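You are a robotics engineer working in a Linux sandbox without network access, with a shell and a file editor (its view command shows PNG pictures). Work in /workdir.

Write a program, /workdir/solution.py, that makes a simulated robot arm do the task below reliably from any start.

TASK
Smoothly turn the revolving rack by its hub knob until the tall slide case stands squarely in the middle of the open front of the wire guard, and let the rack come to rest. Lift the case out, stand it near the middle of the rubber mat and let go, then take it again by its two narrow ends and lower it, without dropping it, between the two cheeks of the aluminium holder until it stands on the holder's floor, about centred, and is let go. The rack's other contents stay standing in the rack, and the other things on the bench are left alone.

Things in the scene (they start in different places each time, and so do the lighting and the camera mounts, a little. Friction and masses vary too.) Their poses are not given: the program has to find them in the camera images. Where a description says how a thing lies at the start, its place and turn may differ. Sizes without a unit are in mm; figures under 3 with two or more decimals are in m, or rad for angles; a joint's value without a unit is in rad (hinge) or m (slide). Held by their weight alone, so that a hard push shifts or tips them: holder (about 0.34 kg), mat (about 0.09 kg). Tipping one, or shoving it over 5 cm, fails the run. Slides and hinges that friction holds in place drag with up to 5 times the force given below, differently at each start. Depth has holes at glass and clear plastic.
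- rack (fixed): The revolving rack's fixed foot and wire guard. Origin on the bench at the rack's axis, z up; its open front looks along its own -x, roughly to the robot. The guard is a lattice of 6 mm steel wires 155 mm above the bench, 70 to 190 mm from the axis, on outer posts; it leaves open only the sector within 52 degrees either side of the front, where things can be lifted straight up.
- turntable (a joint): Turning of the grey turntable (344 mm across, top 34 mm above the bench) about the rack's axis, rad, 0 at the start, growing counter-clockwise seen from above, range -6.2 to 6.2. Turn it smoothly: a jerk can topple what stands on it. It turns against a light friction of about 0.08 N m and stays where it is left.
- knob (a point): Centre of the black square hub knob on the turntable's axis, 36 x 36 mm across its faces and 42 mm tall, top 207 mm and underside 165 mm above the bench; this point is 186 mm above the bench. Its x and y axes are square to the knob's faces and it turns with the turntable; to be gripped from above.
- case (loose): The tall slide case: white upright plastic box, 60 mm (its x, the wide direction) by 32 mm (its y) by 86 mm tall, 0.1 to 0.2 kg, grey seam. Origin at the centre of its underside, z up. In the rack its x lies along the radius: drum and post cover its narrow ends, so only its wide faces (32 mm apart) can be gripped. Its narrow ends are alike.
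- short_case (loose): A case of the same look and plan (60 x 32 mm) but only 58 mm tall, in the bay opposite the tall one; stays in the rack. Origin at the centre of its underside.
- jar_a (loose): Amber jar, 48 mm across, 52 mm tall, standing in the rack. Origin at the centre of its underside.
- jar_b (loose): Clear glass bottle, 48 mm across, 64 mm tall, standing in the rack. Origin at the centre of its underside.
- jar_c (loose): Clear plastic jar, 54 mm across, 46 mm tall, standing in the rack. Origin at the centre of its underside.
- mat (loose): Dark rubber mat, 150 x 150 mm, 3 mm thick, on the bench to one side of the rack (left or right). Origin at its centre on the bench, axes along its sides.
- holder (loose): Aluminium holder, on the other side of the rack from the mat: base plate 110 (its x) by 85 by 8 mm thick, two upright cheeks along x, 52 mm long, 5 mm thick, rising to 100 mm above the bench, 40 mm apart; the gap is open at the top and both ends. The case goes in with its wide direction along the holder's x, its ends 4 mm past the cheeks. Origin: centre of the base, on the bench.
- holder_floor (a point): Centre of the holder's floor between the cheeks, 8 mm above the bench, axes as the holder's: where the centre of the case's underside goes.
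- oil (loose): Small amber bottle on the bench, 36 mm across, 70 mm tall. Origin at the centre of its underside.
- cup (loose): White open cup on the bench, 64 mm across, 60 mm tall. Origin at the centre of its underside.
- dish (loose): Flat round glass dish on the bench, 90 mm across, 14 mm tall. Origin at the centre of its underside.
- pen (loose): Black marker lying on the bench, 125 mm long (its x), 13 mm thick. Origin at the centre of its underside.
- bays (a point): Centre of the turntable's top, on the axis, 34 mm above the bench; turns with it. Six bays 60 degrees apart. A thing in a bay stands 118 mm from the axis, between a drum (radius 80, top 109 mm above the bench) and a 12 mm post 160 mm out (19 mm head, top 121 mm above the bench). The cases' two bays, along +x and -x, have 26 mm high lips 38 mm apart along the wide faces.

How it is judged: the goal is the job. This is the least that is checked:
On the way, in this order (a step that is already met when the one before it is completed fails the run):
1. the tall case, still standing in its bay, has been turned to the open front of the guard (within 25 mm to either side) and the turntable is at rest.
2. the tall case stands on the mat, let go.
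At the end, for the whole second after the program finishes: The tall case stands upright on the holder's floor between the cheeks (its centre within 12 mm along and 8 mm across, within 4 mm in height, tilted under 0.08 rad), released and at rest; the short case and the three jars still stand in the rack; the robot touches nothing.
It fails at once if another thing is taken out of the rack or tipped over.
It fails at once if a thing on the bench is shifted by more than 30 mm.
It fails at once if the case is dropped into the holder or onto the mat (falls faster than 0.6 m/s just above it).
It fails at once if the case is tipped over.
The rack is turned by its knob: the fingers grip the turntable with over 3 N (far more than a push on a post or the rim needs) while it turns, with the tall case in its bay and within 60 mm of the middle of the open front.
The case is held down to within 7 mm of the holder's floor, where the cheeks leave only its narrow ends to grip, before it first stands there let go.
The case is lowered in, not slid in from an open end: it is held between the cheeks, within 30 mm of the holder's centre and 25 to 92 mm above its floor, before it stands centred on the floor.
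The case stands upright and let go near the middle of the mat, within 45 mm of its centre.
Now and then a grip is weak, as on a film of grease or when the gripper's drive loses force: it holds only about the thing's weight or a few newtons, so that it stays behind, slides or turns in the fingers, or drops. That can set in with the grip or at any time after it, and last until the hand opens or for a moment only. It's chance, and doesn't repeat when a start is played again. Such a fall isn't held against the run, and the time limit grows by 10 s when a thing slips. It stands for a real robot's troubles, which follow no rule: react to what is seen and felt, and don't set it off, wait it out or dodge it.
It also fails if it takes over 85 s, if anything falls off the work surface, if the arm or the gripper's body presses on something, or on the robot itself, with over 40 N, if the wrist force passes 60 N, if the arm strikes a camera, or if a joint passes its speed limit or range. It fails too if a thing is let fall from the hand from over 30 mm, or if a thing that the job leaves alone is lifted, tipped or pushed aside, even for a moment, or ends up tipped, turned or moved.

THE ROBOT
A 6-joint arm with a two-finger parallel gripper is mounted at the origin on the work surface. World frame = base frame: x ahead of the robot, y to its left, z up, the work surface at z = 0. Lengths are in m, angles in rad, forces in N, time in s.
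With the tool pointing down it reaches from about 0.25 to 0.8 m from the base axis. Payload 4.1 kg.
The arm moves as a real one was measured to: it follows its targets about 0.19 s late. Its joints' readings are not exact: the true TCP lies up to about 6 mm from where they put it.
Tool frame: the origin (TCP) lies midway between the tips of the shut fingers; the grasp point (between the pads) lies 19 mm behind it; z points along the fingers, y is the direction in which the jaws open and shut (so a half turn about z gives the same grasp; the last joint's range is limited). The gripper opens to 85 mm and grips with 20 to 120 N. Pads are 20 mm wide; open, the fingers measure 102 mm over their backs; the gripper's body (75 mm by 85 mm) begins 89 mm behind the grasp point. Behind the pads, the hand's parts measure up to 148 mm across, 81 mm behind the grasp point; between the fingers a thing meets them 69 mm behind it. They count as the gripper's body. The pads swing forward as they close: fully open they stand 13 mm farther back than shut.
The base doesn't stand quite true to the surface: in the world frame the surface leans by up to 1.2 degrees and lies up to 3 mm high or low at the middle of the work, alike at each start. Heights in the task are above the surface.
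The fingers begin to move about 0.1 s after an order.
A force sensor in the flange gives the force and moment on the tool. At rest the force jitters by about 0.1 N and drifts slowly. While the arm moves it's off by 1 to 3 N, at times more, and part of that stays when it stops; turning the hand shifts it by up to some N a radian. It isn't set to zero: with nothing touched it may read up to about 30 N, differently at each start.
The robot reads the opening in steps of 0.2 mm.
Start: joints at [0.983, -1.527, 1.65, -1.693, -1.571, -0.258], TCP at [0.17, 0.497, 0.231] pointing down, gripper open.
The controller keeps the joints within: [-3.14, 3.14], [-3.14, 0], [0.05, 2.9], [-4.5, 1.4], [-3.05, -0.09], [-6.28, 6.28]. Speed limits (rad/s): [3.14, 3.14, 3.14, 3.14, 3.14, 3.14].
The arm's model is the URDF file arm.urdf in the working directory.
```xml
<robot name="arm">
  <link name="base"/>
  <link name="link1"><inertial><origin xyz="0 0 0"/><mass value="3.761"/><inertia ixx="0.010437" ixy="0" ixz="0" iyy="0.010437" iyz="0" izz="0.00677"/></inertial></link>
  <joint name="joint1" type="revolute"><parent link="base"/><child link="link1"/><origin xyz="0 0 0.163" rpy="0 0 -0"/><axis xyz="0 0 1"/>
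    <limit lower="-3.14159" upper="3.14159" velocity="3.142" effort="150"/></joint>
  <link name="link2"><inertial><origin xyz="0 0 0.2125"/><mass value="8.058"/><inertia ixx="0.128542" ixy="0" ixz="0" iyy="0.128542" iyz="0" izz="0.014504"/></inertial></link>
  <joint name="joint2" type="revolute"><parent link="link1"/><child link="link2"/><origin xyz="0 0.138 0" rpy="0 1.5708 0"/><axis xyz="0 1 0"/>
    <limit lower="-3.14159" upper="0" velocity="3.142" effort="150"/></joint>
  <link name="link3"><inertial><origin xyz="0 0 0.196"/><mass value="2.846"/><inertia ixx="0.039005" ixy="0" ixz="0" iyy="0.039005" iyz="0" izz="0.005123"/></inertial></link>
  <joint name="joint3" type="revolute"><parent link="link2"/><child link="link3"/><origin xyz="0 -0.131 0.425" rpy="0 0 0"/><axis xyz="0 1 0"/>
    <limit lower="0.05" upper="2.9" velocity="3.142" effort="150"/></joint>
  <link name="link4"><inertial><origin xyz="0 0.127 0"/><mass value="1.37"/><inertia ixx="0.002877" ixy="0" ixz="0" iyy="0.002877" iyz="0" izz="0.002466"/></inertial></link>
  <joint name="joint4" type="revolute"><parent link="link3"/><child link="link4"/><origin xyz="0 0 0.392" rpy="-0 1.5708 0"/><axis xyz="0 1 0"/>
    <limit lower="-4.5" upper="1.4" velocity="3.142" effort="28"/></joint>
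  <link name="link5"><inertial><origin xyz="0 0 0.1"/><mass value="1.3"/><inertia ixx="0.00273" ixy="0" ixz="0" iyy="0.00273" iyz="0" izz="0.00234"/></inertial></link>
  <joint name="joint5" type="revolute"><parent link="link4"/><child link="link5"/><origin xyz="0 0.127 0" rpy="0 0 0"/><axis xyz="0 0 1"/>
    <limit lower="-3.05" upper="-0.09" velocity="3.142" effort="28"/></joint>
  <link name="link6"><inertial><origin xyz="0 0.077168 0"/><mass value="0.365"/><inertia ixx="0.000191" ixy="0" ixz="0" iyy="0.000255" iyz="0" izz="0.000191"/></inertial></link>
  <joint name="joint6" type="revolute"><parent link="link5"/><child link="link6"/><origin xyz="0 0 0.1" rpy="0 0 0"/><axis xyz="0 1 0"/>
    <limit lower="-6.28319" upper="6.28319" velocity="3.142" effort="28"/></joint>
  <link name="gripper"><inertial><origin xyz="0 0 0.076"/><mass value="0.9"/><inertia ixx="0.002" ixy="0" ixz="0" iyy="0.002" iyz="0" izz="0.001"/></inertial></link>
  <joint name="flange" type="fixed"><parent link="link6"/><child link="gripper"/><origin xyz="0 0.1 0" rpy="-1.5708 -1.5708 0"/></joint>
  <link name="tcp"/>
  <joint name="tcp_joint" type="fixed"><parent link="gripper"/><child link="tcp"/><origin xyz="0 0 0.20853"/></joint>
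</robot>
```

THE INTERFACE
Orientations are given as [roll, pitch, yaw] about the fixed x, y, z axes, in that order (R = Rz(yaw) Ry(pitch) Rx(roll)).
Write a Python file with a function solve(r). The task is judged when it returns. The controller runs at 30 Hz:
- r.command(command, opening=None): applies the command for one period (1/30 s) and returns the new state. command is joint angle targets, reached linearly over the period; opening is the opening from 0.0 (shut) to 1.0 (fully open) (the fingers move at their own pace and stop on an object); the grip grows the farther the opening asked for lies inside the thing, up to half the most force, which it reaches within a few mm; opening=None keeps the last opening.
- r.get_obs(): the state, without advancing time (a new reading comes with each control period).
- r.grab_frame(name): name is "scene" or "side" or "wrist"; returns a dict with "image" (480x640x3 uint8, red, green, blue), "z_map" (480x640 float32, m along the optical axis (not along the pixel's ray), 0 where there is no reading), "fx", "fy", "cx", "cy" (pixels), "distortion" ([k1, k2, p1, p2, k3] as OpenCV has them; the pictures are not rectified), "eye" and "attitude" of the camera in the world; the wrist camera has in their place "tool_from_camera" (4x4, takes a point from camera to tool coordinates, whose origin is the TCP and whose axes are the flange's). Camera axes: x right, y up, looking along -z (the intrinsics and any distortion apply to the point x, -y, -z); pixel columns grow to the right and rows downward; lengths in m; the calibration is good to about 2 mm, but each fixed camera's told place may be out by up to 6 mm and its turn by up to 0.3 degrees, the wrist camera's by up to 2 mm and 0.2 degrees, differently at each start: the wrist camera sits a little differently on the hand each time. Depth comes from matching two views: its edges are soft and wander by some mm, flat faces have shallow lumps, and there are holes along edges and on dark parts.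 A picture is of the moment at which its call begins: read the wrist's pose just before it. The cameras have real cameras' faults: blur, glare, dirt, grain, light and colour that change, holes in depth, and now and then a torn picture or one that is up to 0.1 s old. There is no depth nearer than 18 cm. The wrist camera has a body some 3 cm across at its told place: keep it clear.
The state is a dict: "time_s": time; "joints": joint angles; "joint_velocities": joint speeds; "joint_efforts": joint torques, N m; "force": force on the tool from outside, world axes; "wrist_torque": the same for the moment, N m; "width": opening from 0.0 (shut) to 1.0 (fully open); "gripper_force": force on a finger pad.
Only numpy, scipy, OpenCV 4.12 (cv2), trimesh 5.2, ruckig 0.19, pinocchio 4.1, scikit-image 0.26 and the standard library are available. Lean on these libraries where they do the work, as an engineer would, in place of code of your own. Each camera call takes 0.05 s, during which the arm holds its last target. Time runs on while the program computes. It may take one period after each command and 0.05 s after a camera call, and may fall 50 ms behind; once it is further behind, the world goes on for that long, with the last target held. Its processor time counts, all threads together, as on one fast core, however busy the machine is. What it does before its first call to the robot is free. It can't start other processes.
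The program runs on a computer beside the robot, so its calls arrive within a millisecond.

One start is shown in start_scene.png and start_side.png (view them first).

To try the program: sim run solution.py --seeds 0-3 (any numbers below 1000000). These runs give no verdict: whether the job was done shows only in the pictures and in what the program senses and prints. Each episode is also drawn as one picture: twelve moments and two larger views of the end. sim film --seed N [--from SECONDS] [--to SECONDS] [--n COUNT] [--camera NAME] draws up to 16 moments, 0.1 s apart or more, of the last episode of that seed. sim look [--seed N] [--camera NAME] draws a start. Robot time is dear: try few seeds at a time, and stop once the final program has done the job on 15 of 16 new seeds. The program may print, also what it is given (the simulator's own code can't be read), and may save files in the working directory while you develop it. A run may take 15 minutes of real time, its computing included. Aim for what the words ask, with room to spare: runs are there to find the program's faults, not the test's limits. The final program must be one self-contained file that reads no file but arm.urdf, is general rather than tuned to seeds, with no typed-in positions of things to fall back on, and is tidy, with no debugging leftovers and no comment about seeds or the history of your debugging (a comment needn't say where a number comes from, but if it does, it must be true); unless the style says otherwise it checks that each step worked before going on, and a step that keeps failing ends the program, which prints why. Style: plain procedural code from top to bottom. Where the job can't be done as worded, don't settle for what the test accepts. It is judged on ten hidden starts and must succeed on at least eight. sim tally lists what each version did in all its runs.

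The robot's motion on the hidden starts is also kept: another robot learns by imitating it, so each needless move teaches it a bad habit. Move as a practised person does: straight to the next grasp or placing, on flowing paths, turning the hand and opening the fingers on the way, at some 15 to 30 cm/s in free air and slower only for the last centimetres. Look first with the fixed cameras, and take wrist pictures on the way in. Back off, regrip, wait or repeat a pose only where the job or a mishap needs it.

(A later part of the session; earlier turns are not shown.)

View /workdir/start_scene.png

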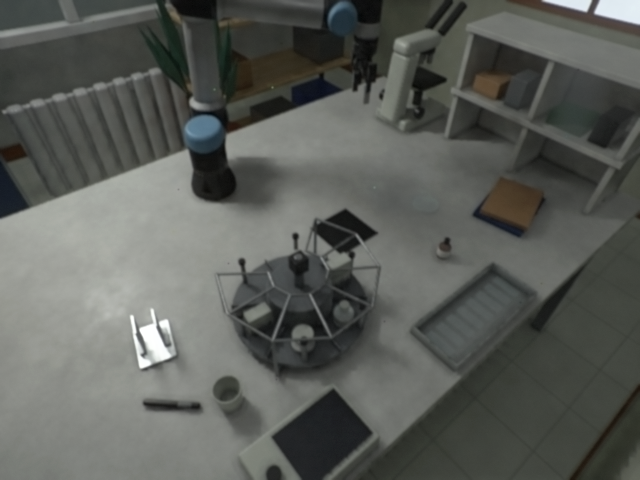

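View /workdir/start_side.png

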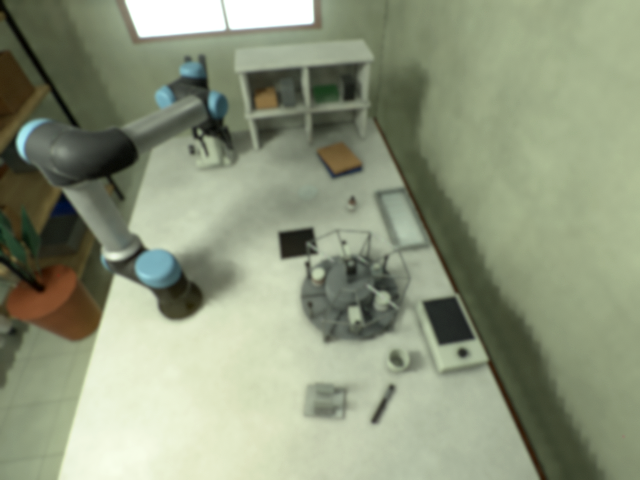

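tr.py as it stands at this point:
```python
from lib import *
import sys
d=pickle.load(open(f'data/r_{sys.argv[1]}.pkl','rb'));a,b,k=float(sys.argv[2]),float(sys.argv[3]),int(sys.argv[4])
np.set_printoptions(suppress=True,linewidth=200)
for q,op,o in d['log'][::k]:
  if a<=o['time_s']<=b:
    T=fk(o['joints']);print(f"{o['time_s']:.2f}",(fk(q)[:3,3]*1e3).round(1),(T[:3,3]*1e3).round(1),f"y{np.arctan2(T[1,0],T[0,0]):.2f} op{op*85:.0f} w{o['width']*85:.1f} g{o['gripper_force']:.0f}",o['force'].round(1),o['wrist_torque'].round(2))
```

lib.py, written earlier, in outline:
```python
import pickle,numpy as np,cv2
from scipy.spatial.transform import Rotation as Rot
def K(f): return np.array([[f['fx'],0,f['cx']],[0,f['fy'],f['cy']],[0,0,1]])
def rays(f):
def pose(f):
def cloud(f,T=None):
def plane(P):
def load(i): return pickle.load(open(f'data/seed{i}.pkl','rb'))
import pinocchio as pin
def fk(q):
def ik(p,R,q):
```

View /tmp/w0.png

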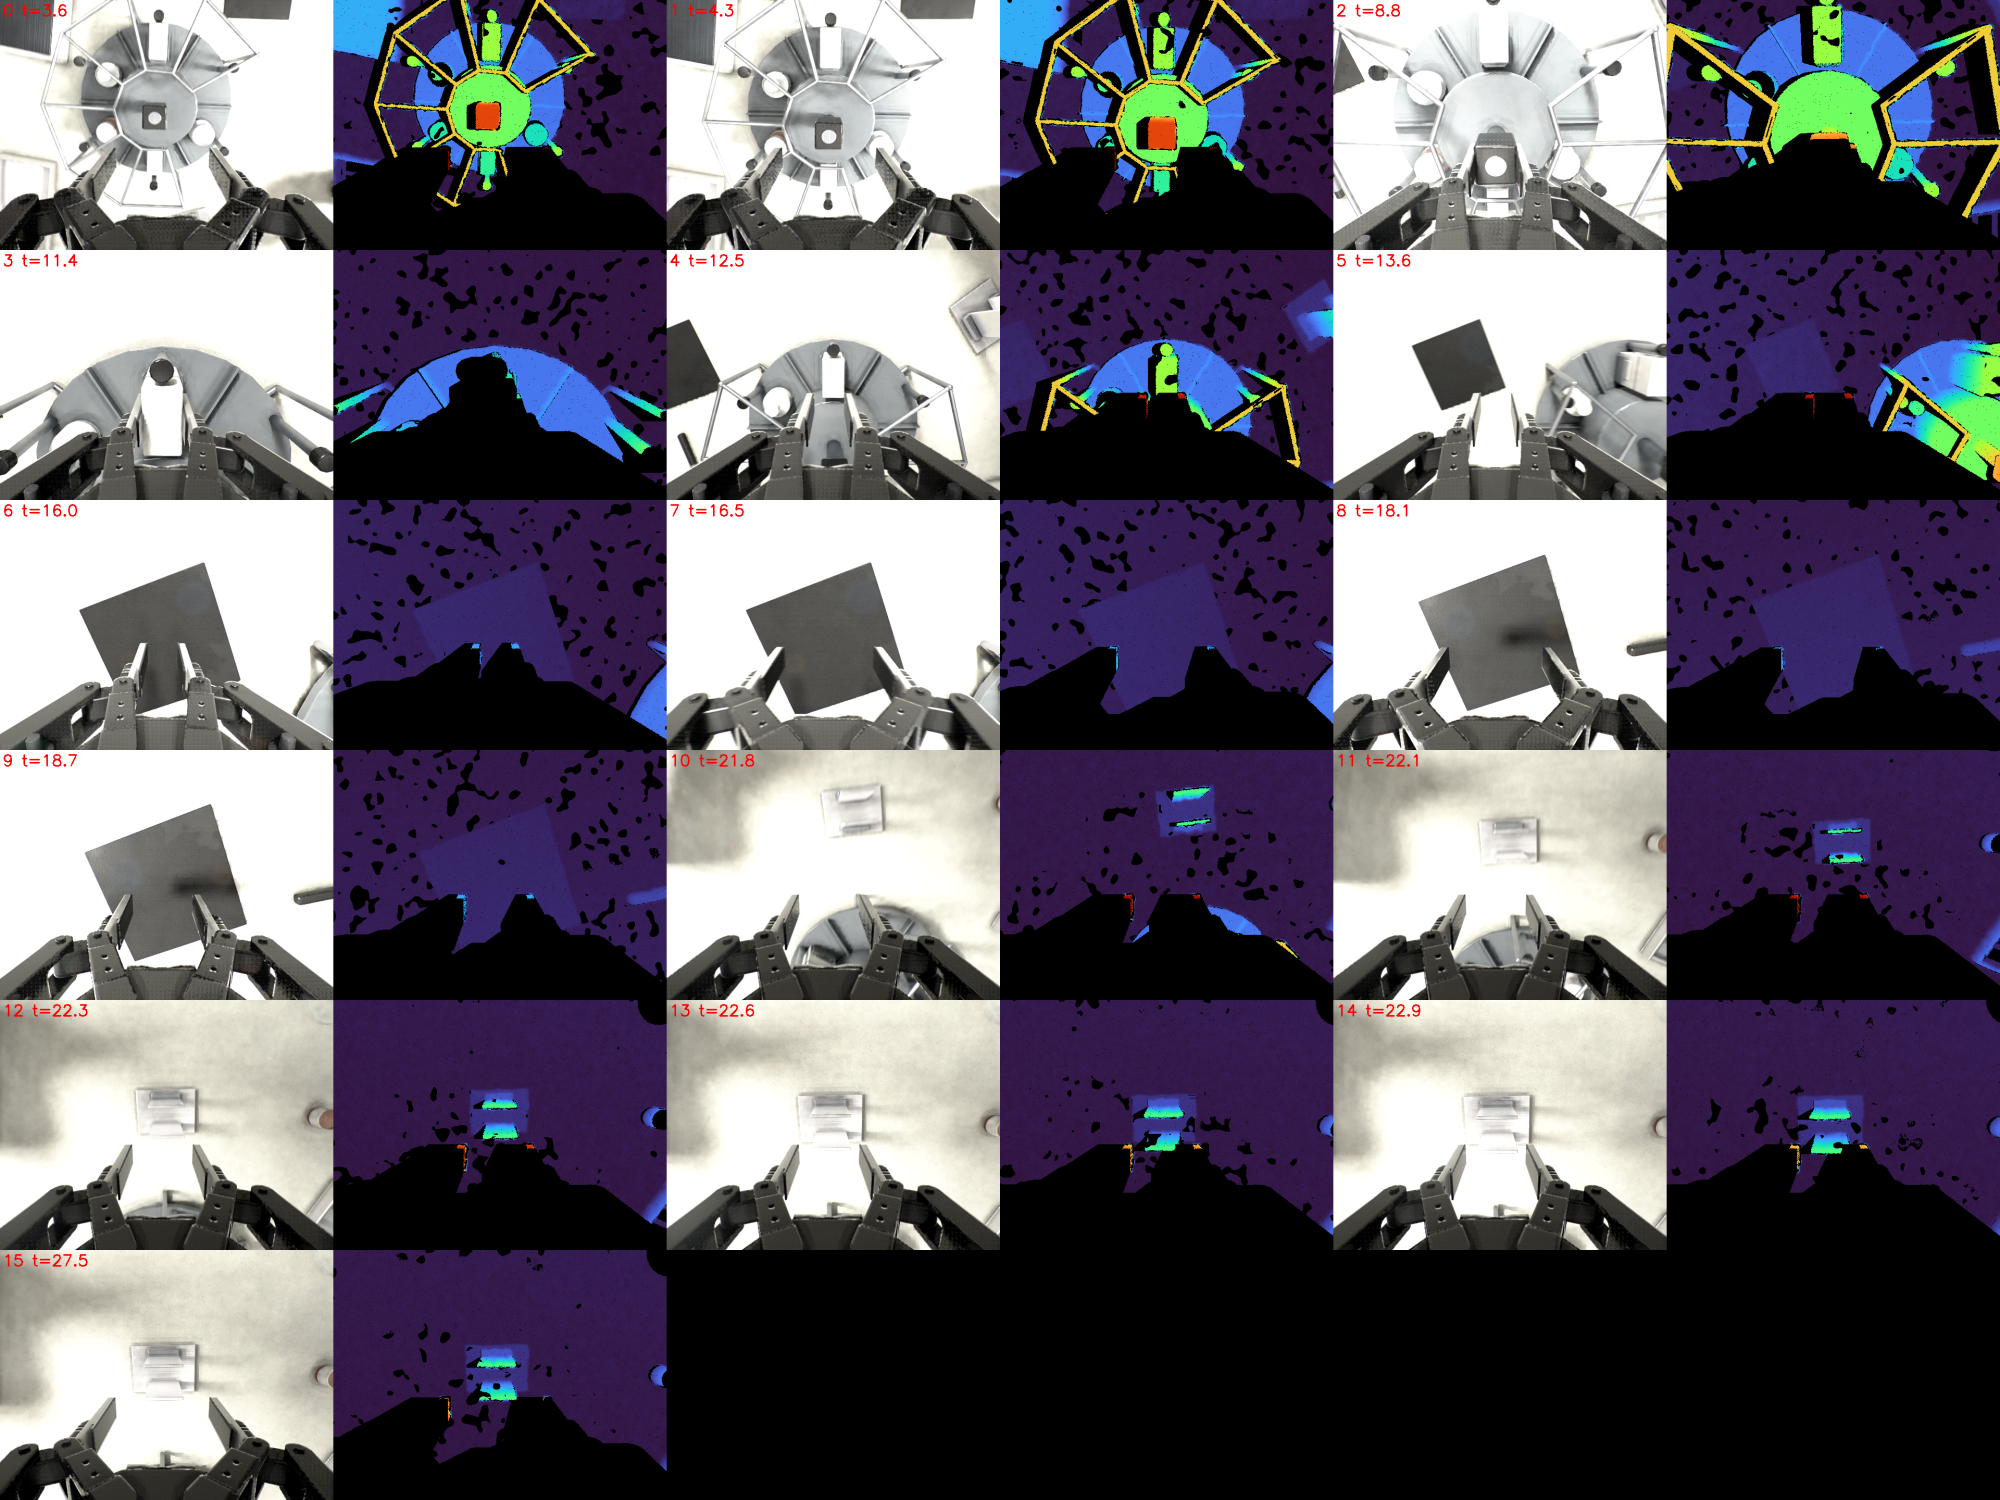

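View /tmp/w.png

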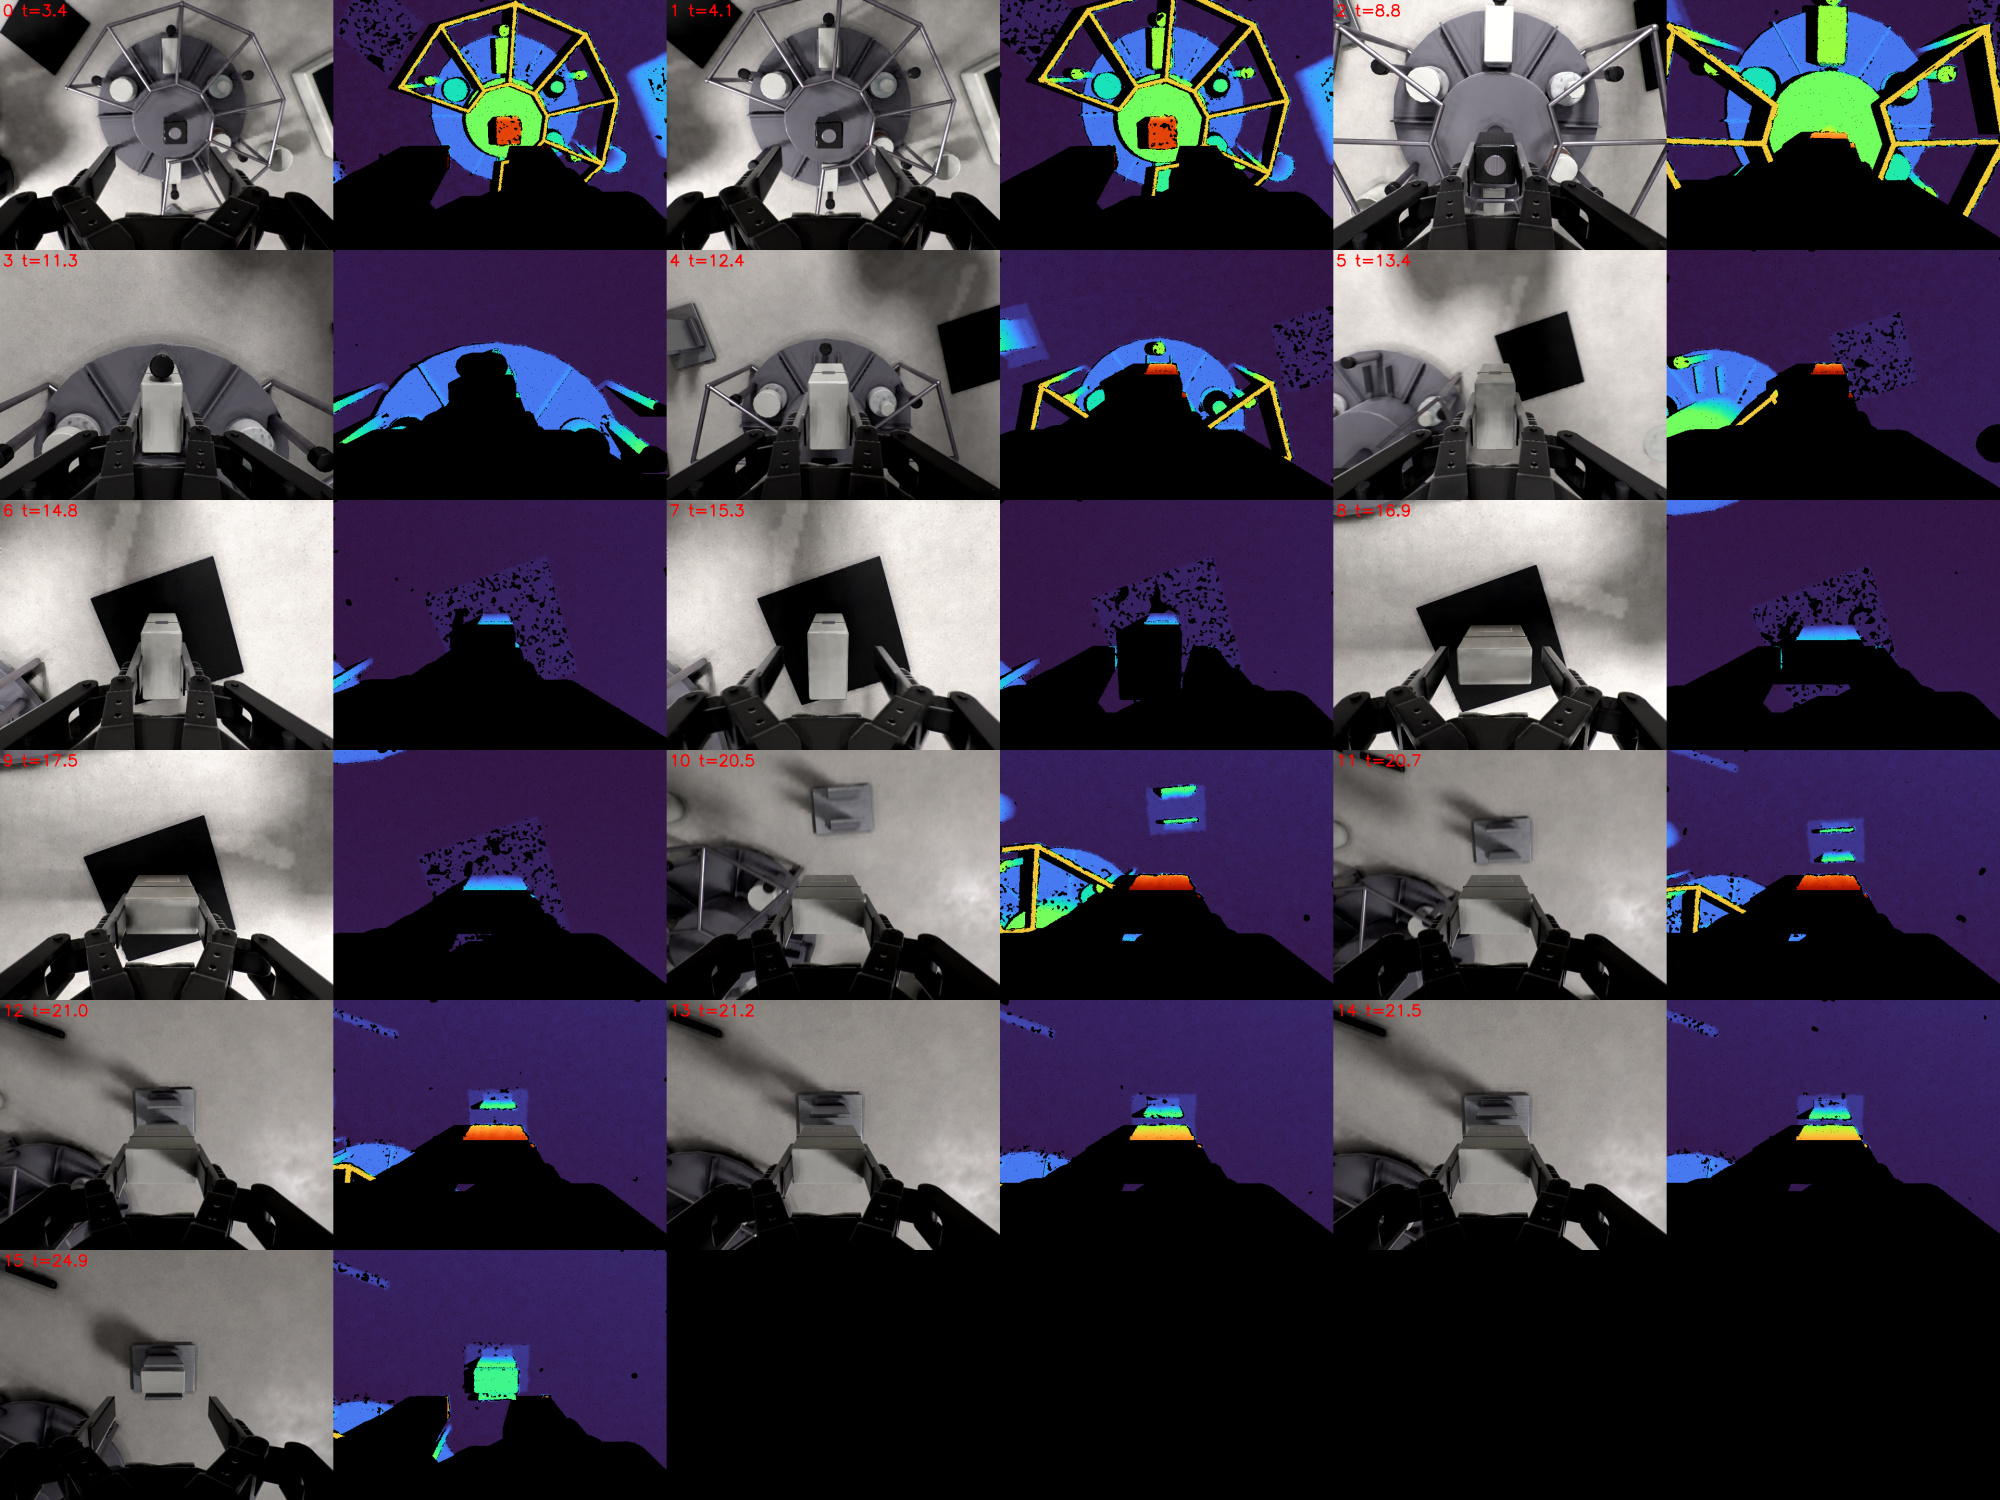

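```bash
cd /workdir; python tr.py 7f43c8 12.2 12.6 1; echo; python tr.py 7f43c8 14.55 15.05 1; echo;  python tr.py 7f43c8 23.1 23.45 1; echo; python tr.py 10e3e2 11.3 12.0 1
cat > t4.py <<'E'
from lib import *
from scipy.optimize import least_squares
from scipy.signal import lfilter
d=pickle.load(open('data/r_7f43c8.pkl','rb'))
for j,(n,o,f) in enumerate([x for x in d['frames'] if x[0]=='wrist']):
    P,m=cloud(f,f['tool_from_camera']);P=P[m]
    k=P[(abs(P[:,1])<.012)&(P[:,2]>-.02)&(P[:,2]<.075)&(abs(P[:,0])<.045)]
    if len(k)>50 and j>2:
        print(j,len(k),np.percentile(k[:,2]*1e3,[2,50,90,95,98,100]).round(1),[ (round(np.median(k[abs(k[:,2]-z)<.005,0])*1e3,1) if (abs(k[:,2]-z)<.005).any() else None) for z in np.arange(0,.06,.01)])
L=d['log'];t=np.array([o['time_s'] for _,_,o in L]);q=np.array([x[0][0] for x in L]);a=np.array([o['joints'][0] for _,_,o in L])
tt=np.arange(t[0],t[-1],.002)
def res(p):
    u=np.interp(tt-p[0],t,q)-q[0]
    for tau in p[1:]:
        al=np.exp(-.002/abs(tau));u=lfilter([1-al],[1,-al],u)
    return np.interp(t,tt,u)+q[0]-a
s=least_squares(res,[.05,.1,.03]);print(s.x,np.std(s.fun))
E
python t4.py; sim tally
```

```text
12.20 [ 404.8 -101.2  221.5] [ 405.7 -102.   196.3] y-3.12 op29 w30.0 g53 [ 0.8 -0.7 -1. ] [-0.06 -0.02 -0.01]
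12.23 [ 404.6 -100.3  223.2] [ 405.6 -102.   201.9] y-3.12 op29 w30.0 g53 [ 1.7 -1.9 -0.6] [-0.08 -0.01  0.02]
12.27 [404.4 -98.8 224.3] [ 405.5 -101.9  206.8] y-3.12 op29 w30.0 g53 [ 1.7 -0.5 -0.3] [-0.1  -0.02 -0.01]
12.30 [404.2 -96.5 225. ] [ 405.4 -101.6  211. ] y-3.12 op29 w30.2 g49 [ 0.8 -0.9 -0.9] [-0.11  0.    0.01]
12.33 [403.8 -93.5 225.3] [ 405.2 -101.1  214.4] y-3.12 op29 w31.2 g18 [ 2.  -1.6 -0.7] [-0.14 -0.03 -0.01]
12.37 [403.3 -89.7 225.4] [ 405.  -100.2  217.2] y-3.12 op29 w31.5 g13 [ 1.2 -1.6 -0.4] [-0.15 -0.    0.01]
12.40 [402.8 -85.  225.4] [404.8 -98.9 219.4] y-3.12 op29 w30.2 g41 [ 1.8 -1.5 -0.7] [-0.15  0.02 -0.  ]
12.43 [402.1 -79.5 225.5] [404.5 -97.  221. ] y-3.12 op29 w30.0 g49 [ 1.6 -1.4 -1.8] [-0.2  -0.03  0.01]
12.52 [400.9 -69.7 225.7] [403.5 -90.  223.5] y-3.12 op29 w30.0 g49 [ 1.6 -0.6 -1.6] [0.03 0.   0.02]
12.55 [399.6 -58.4 225.8] [403.2 -87.1 224. ] y-3.12 op29 w30.0 g49 [ 1.5 -1.9 -1.4] [-0.22 -0.02 -0.01]
12.58 [398.1 -45.9 226. ] [402.7 -83.4 224.5] y-3.12 op29 w30.0 g49 [ 2.3 -2.5 -2.4] [-0.36 -0.03 -0.01]

14.57 [369.6 204.2  57.7] [369.5 204.   65. ] y-3.12 op29 w30.0 g49 [ 1.4 -1.  -2.2] [-0.06  0.02  0.01]
14.60 [369.6 204.2  57.7] [369.4 204.   63. ] y-3.12 op29 w30.0 g49 [ 0.9 -0.7 -2.1] [-0.07  0.01  0.  ]
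14.63 [369.6 204.2  57.7] [369.4 204.1  61.5] y-3.12 op29 w30.0 g49 [ 0.8 -0.8 -2.3] [-0.07  0.01  0.  ]
14.67 [369.6 204.2  57.7] [369.4 204.1  60.4] y-3.12 op29 w30.0 g49 [ 1.6 -0.1 -2.1] [-0.05  0.    0.01]
14.70 [369.6 204.2  57.7] [369.5 204.1  59.6] y-3.12 op29 w30.0 g49 [ 0.9  0.1 -1.6] [-0.04  0.02 -0.01]
14.73 [369.6 204.2  57.6] [369.4 204.1  59. ] y-3.12 op29 w30.0 g49 [ 1.   0.  -1.4] [-0.04  0.02  0.01]
14.77 [369.6 204.2  57.2] [369.4 204.1  58.6] y-3.12 op29 w30.0 g49 [-0.6 -0.9  1.9] [-0.11  0.33  0.02]
14.80 [369.6 204.2  56.7] [369.6 204.1  58.5] y-3.12 op29 w30.0 g51 [-5.  -2.7 15.6] [-0.57  1.85  0.  ]
14.88 [369.6 204.1  58.5] [369.9 204.2  58.4] y-3.12 op85 w30.0 g53 [-13.3  -4.5  33.2] [-1.19  4.13  0.03]
14.92 [369.6 204.1  58.5] [370.  204.2  58.4] y-3.12 op85 w30.0 g53 [-13.6  -5.3  33.7] [-1.26  4.37  0.04]
14.95 [369.6 204.1  58.5] [369.9 204.2  58.5] y-3.12 op85 w30.0 g52 [-10.8  -4.   26.1] [-1.07  3.6   0.01]
14.98 [369.6 204.1  58.5] [369.8 204.2  58.3] y-3.12 op85 w33.7 g0 [ 0.5 -0.8  0.1] [-0.08  0.09  0.  ]
15.02 [369.6 204.1  58.5] [369.7 204.2  58.1] y-3.12 op85 w38.4 g0 [ 0.7 -1.   0. ] [-0.07  0.01 -0.01]
15.05 [369.6 204.1  58.5] [369.6 204.2  58.2] y-3.12 op85 w43.3 g0 [ 0.7 -1.3  0.2] [-0.06  0.01 -0.01]

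23.12 [ 357.3 -381.9   52.6] [ 357.2 -381.8   54.7] y-1.28 op57 w57.8 g48 [ 3.3 -2.3 -2.2] [-0.09 -0.03  0.02]
23.15 [ 357.3 -381.9   52.6] [ 357.2 -381.8   54.1] y-1.28 op57 w57.8 g48 [ 3.2 -2.3 -1.8] [-0.09 -0.02  0.01]
23.18 [ 357.3 -381.9   52.6] [ 357.2 -381.8   53.7] y-1.28 op57 w57.8 g49 [ 1.8 -1.   9. ] [0.41 0.41 0.02]
23.22 [ 357.3 -381.9   52.6] [ 357.3 -382.    53.7] y-1.28 op57 w57.8 g49 [ 3.1 -1.4  6.9] [0.14 0.15 0.01]
23.25 [ 357.3 -381.9   52.5] [ 357.4 -382.2   53.6] y-1.28 op57 w57.8 g49 [ 2.   0.2 11.9] [0.53 0.42 0.02]
23.28 [ 357.3 -381.9   53.6] [ 357.5 -382.3   53.6] y-1.28 op85 w57.8 g49 [ 2.   0.2 11.7] [0.62 0.5  0.04]
23.32 [ 357.3 -381.9   53.6] [ 357.5 -382.3   53.6] y-1.28 op85 w57.8 g49 [ 2.2 -0.1 12.7] [0.55 0.53 0.03]
23.35 [ 357.3 -381.9   53.6] [ 357.5 -382.3   53.7] y-1.28 op85 w57.8 g49 [ 2.5 -0.8  9. ] [0.37 0.36 0.01]
23.38 [ 357.3 -381.9   53.6] [ 357.4 -382.1   53.5] y-1.28 op85 w61.5 g0 [ 3.5 -2.5  0. ] [-0.06 -0.01  0.02]
23.42 [ 357.3 -381.9   53.6] [ 357.3 -381.9   53.4] y-1.28 op85 w66.1 g0 [ 3.1 -2.6  0. ] [-0.08 -0.02  0.03]
23.45 [ 357.3 -381.9   53.6] [ 357.3 -381.9   53.4] y-1.28 op85 w71.3 g0 [ 3.1 -2.3 -0. ] [-0.09 -0.02  0.02]

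11.32 [473.6 -93.9  80.5] [473.7 -94.   80.6] y2.97 op29 w31.5 g9 [ -5.2   1.3 -14.1] [ 0.06  0.08 -0.04]
11.36 [473.6 -93.9  80.5] [473.7 -94.   80.6] y2.97 op29 w31.5 g9 [ -5.2   1.4 -13.7] [ 0.06  0.13 -0.04]
11.44 [473.6 -93.9  80.6] [473.7 -94.   80.5] y2.97 op29 w31.7 g7 [ -5.    1.2 -13.9] [ 0.08  0.11 -0.05]
11.47 [473.6 -94.   81.2] [473.7 -94.   80.5] y2.97 op29 w31.7 g7 [ -4.8   1.3 -14.1] [ 0.08  0.11 -0.04]
11.51 [473.6 -94.   82.9] [473.7 -94.   80.6] y2.97 op29 w31.7 g7 [ -4.7   1.4 -15.1] [ 0.09  0.08 -0.04]
11.54 [473.6 -94.   84.8] [473.6 -93.9  80.6] y2.97 op29 w31.7 g7 [ -4.8   1.4 -15.6] [ 0.1   0.09 -0.05]
11.57 [473.6 -94.1  87.5] [473.5 -93.9  81. ] y2.97 op29 w31.7 g7 [ -4.8   1.4 -15.5] [ 0.09  0.12 -0.04]
11.61 [473.6 -94.2  90.9] [473.5 -93.9  81.7] y2.97 op29 w31.7 g7 [ -5.3   1.3 -15.6] [ 0.09  0.15 -0.05]
11.64 [473.6 -94.2  95.2] [473.5 -94.   82.8] y2.97 op29 w31.7 g7 [ -5.3   1.1 -14.9] [ 0.08  0.14 -0.04]
11.68 [473.6 -94.3 100.4] [473.5 -94.   84.4] y2.97 op29 w31.7 g6 [ -4.9   0.4 -15.9] [ 0.07  0.12 -0.04]
11.71 [473.6 -94.5 106.4] [473.4 -94.   86.6] y2.97 op29 w31.7 g6 [ -4.3   1.2 -16. ] [ 0.08  0.11 -0.04]
11.74 [473.6 -94.6 113.1] [473.4 -94.1  89.4] y2.97 op29 w31.7 g6 [ -4.3   0.1 -16.3] [ 0.07  0.11 -0.04]
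11.78 [473.5 -94.8 120.6] [473.5 -94.2  92.9] y2.97 op29 w31.7 g5 [ -4.4   1.2 -16.1] [ 0.11  0.1  -0.04]
11.81 [473.5 -94.9 128.6] [473.5 -94.3  97.2] y2.97 op29 w31.7 g5 [ -4.9   1.2 -16.4] [ 0.12  0.1  -0.05]
11.84 [473.5 -95.1 137. ] [473.5 -94.4 102.2] y2.97 op29 w31.5 g6 [ -5.    0.6 -16.4] [ 0.17  0.09 -0.04]
11.88 [473.5 -95.3 145.8] [473.6 -94.5 107.9] y2.97 op29 w31.5 g7 [ -4.9   0.9 -16.6] [ 0.17  0.09 -0.04]
11.91 [473.4 -95.5 154.7] [473.7 -94.7 114.2] y2.97 op29 w31.2 g7 [ -3.8   1.6 -15.7] [ 0.18  0.09 -0.05]
11.94 [473.4 -95.6 163.6] [473.8 -94.9 121.2] y2.97 op29 w31.0 g7 [ -3.8   1.5 -16.5] [ 0.16  0.11 -0.05]
11.97 [473.4 -95.8 172.3] [473.9 -95.1 128.6] y2.97 op29 w29.3 g0 [ -4.5   0.3 -16. ] [ 0.1   0.14 -0.04]
3 101 [-12.5  41.7  42.9  43.1  43.5  43.7] [np.float64(31.0), None, np.float64(44.3), np.float64(43.4), np.float64(42.4), None]
4 893 [-12.4   7.1  33.6  43.5  51.4  67.5] [np.float64(30.5), np.float64(30.6), np.float64(30.5), np.float64(30.3), np.float64(29.8), np.float64(28.3)]
5 886 [-12.    7.9  33.9  42.1  54.4  71.3] [np.float64(30.1), np.float64(30.3), np.float64(30.4), np.float64(30.4), np.float64(29.9), np.float64(28.3)]
6 1733 [-12.   35.4  47.2  47.5  47.9  48.8] [np.float64(30.5), np.float64(30.4), np.float64(30.5), np.float64(30.5), np.float64(30.6), np.float64(38.2)]
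7 1120 [-12.4  14.   46.4  46.9  47.4  48.8] [np.float64(30.4), np.float64(30.6), np.float64(30.6), np.float64(30.4), np.float64(30.5), np.float64(41.3)]
8 2721 [-14.5  45.   47.4  47.7  47.9  49.1] [np.float64(16.8), np.float64(16.8), np.float64(17.1), np.float64(17.0), np.float64(16.9), np.float64(30.2)]
9 2739 [-14.4  45.8  47.8  48.1  48.5  50. ] [np.float64(16.9), np.float64(17.0), np.float64(17.1), np.float64(17.3), np.float64(17.0), np.float64(30.1)]
10 1270 [-14.5   6.4  31.   35.9  43.1  73.3] [np.float64(16.5), np.float64(16.6), np.float64(17.0), np.float64(17.2), np.float64(16.5), np.float64(14.6)]
11 1273 [-14.7   6.9  30.3  35.7  42.9  74.4] [np.float64(16.4), np.float64(16.7), np.float64(17.2), np.float64(17.3), np.float64(16.6), np.float64(14.9)]
12 1293 [-15.2   6.2  31.7  37.1  47.1  74.7] [np.float64(16.7), np.float64(16.9), np.float64(17.3), np.float64(16.9), np.float64(16.3), np.float64(14.3)]
13 1539 [-14.6  11.6  66.1  69.4  72.2  74.8] [np.float64(16.6), np.float64(16.7), np.float64(16.8), np.float64(16.6), np.float64(16.1), np.float64(14.6)]
14 1654 [-14.6  13.9  61.4  67.6  71.8  74.9] [np.float64(16.6), np.float64(16.6), np.float64(17.1), np.float64(17.1), np.float64(16.5), np.float64(14.3)]
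15 1315 [68.6 74.2 74.8 74.9 75.  75. ] [None, None, None, None, None, None]
[0.03779198 0.09525608 0.04610132] 0.0003274610236758702
version 1, cap0.py: 12 runs, on seeds 0-11; peak wrist force 0 N, highest fall 0 mm, largest shift of a thing to be left alone 0 mm
version 2, cap1.py: 4 runs, on seeds 0-3; peak wrist force 1 N, highest fall 0 mm, largest shift of a thing to be left alone 0 mm
version 3, dev.py: 2 runs, on seeds 0,3; peak wrist force 34 N, highest fall 0 mm, largest shift of a thing to be left alone 0 mm
The program as it stands hasn't run.
```

```bash
cd /workdir; cat > t4.py <<'E'
from lib import *
ims=[]
for nm,js in(('7f43c8',(4,5,8,10,12)),('10e3e2',(5,))):
  d=pickle.load(open(f'data/r_{nm}.pkl','rb'));fr=[x for x in d['frames'] if x[0]=='wrist']
  for j in js:
    n,o,f=fr[j]
    ims.append(cv2.resize(f['image'][190:400,220:420,::-1] if nm[0]=='7' else f['image'][130:340,440:640,::-1],None,fx=3,fy=3,interpolation=cv2.INTER_CUBIC))
    if nm[0]=='7':
      P,m=cloud(f,f['tool_from_camera']);print(j)
      for v in range(216 if j<6 else 236,228 if j<6 else 248):
        k=m[v,295:335];print('  ',v,k.sum(),(np.median(P[v,295:335][k][:,[0,2]],0)*1e3).round(1) if k.any() else '', f['image'][v,295:335].mean().round())
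cv2.imwrite('/tmp/h.png',np.vstack([np.hstack(ims[:3]),np.hstack(ims[3:])]))
E
python t4.py
```

View /tmp/h.png

```text
4
   216 30 [ 12.8 158.3] 52.0
   217 4 [ 18.2 119.5] 88.0
   218 25 [24.7 75.7] 195.0
   219 35 [28.4 49.7] 193.0
   220 39 [29.9 37.2] 190.0
   221 40 [30.3 31.8] 190.0
   222 39 [30.4 27.9] 189.0
   223 40 [30.5 24.3] 189.0
   224 39 [30.5 20.8] 189.0
   225 40 [30.6 17.6] 189.0
   226 39 [30.7 14.2] 188.0
   227 40 [30.6 11.4] 189.0
5
   216 13 [  4.5 210. ] 128.0
   217 6 [ 10.  169.8] 134.0
   218 14 [27.2 60.6] 142.0
   219 33 [28.9 46.9] 141.0
   220 39 [30.  36.8] 140.0
   221 40 [30.4 31.1] 138.0
   222 40 [30.5 27.1] 138.0
   223 40 [30.5 24.1] 136.0
   224 39 [30.4 21.6] 135.0
   225 39 [30.3 18.9] 134.0
   226 40 [30.4 15.7] 134.0
   227 40 [30.3 13.1] 134.0
8
   236 23 [18.2 47. ] 0.0
   237 27 [17.7 46.5] 0.0
   238 28 [17.2 45.8] 0.0
   239 32 [16.9 44.1] 0.0
   240 40 [16.9 41.6] 41.0
   241 40 [17.  38.3] 46.0
   242 40 [17.  35.7] 52.0
   243 40 [17.  32.9] 56.0
   244 39 [17.1 29.8] 62.0
   245 40 [17.3 26.7] 67.0
   246 40 [17.2 24.5] 84.0
   247 40 [17.2 22.2] 90.0
10
   236 37 [-18.  215.6] 149.0
   237 31 [-15.2 197.9] 149.0
   238 12 [ -5.  146.6] 145.0
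   239 5 [ 8.3 82.7] 140.0
   240 22 [15.2 48.9] 103.0
   241 32 [16.8 39.2] 92.0
   242 34 [17.4 33.6] 91.0
   243 40 [17.3 31.7] 92.0
   244 40 [17.4 28.7] 93.0
   245 40 [17.3 26.5] 97.0
   246 40 [17.3 24.2] 91.0
   247 40 [17.2 22. ] 87.0
12
   236 40 [-10.3 179.6] 40.0
   237 28 [-10.6 176.6] 50.0
   238 19 [ -7.5 158. ] 56.0
   239 3 [ -2.  129.1] 67.0
   240 19 [11.6 64.8] 81.0
   241 37 [15.4 45. ] 83.0
   242 40 [16.6 37.2] 82.0
   243 40 [17. 33.] 81.0
   244 40 [17.3 29.2] 83.0
   245 39 [17.4 26. ] 88.0
   246 40 [17.4 23.7] 82.0
   247 40 [17.6 20.7] 79.0
```

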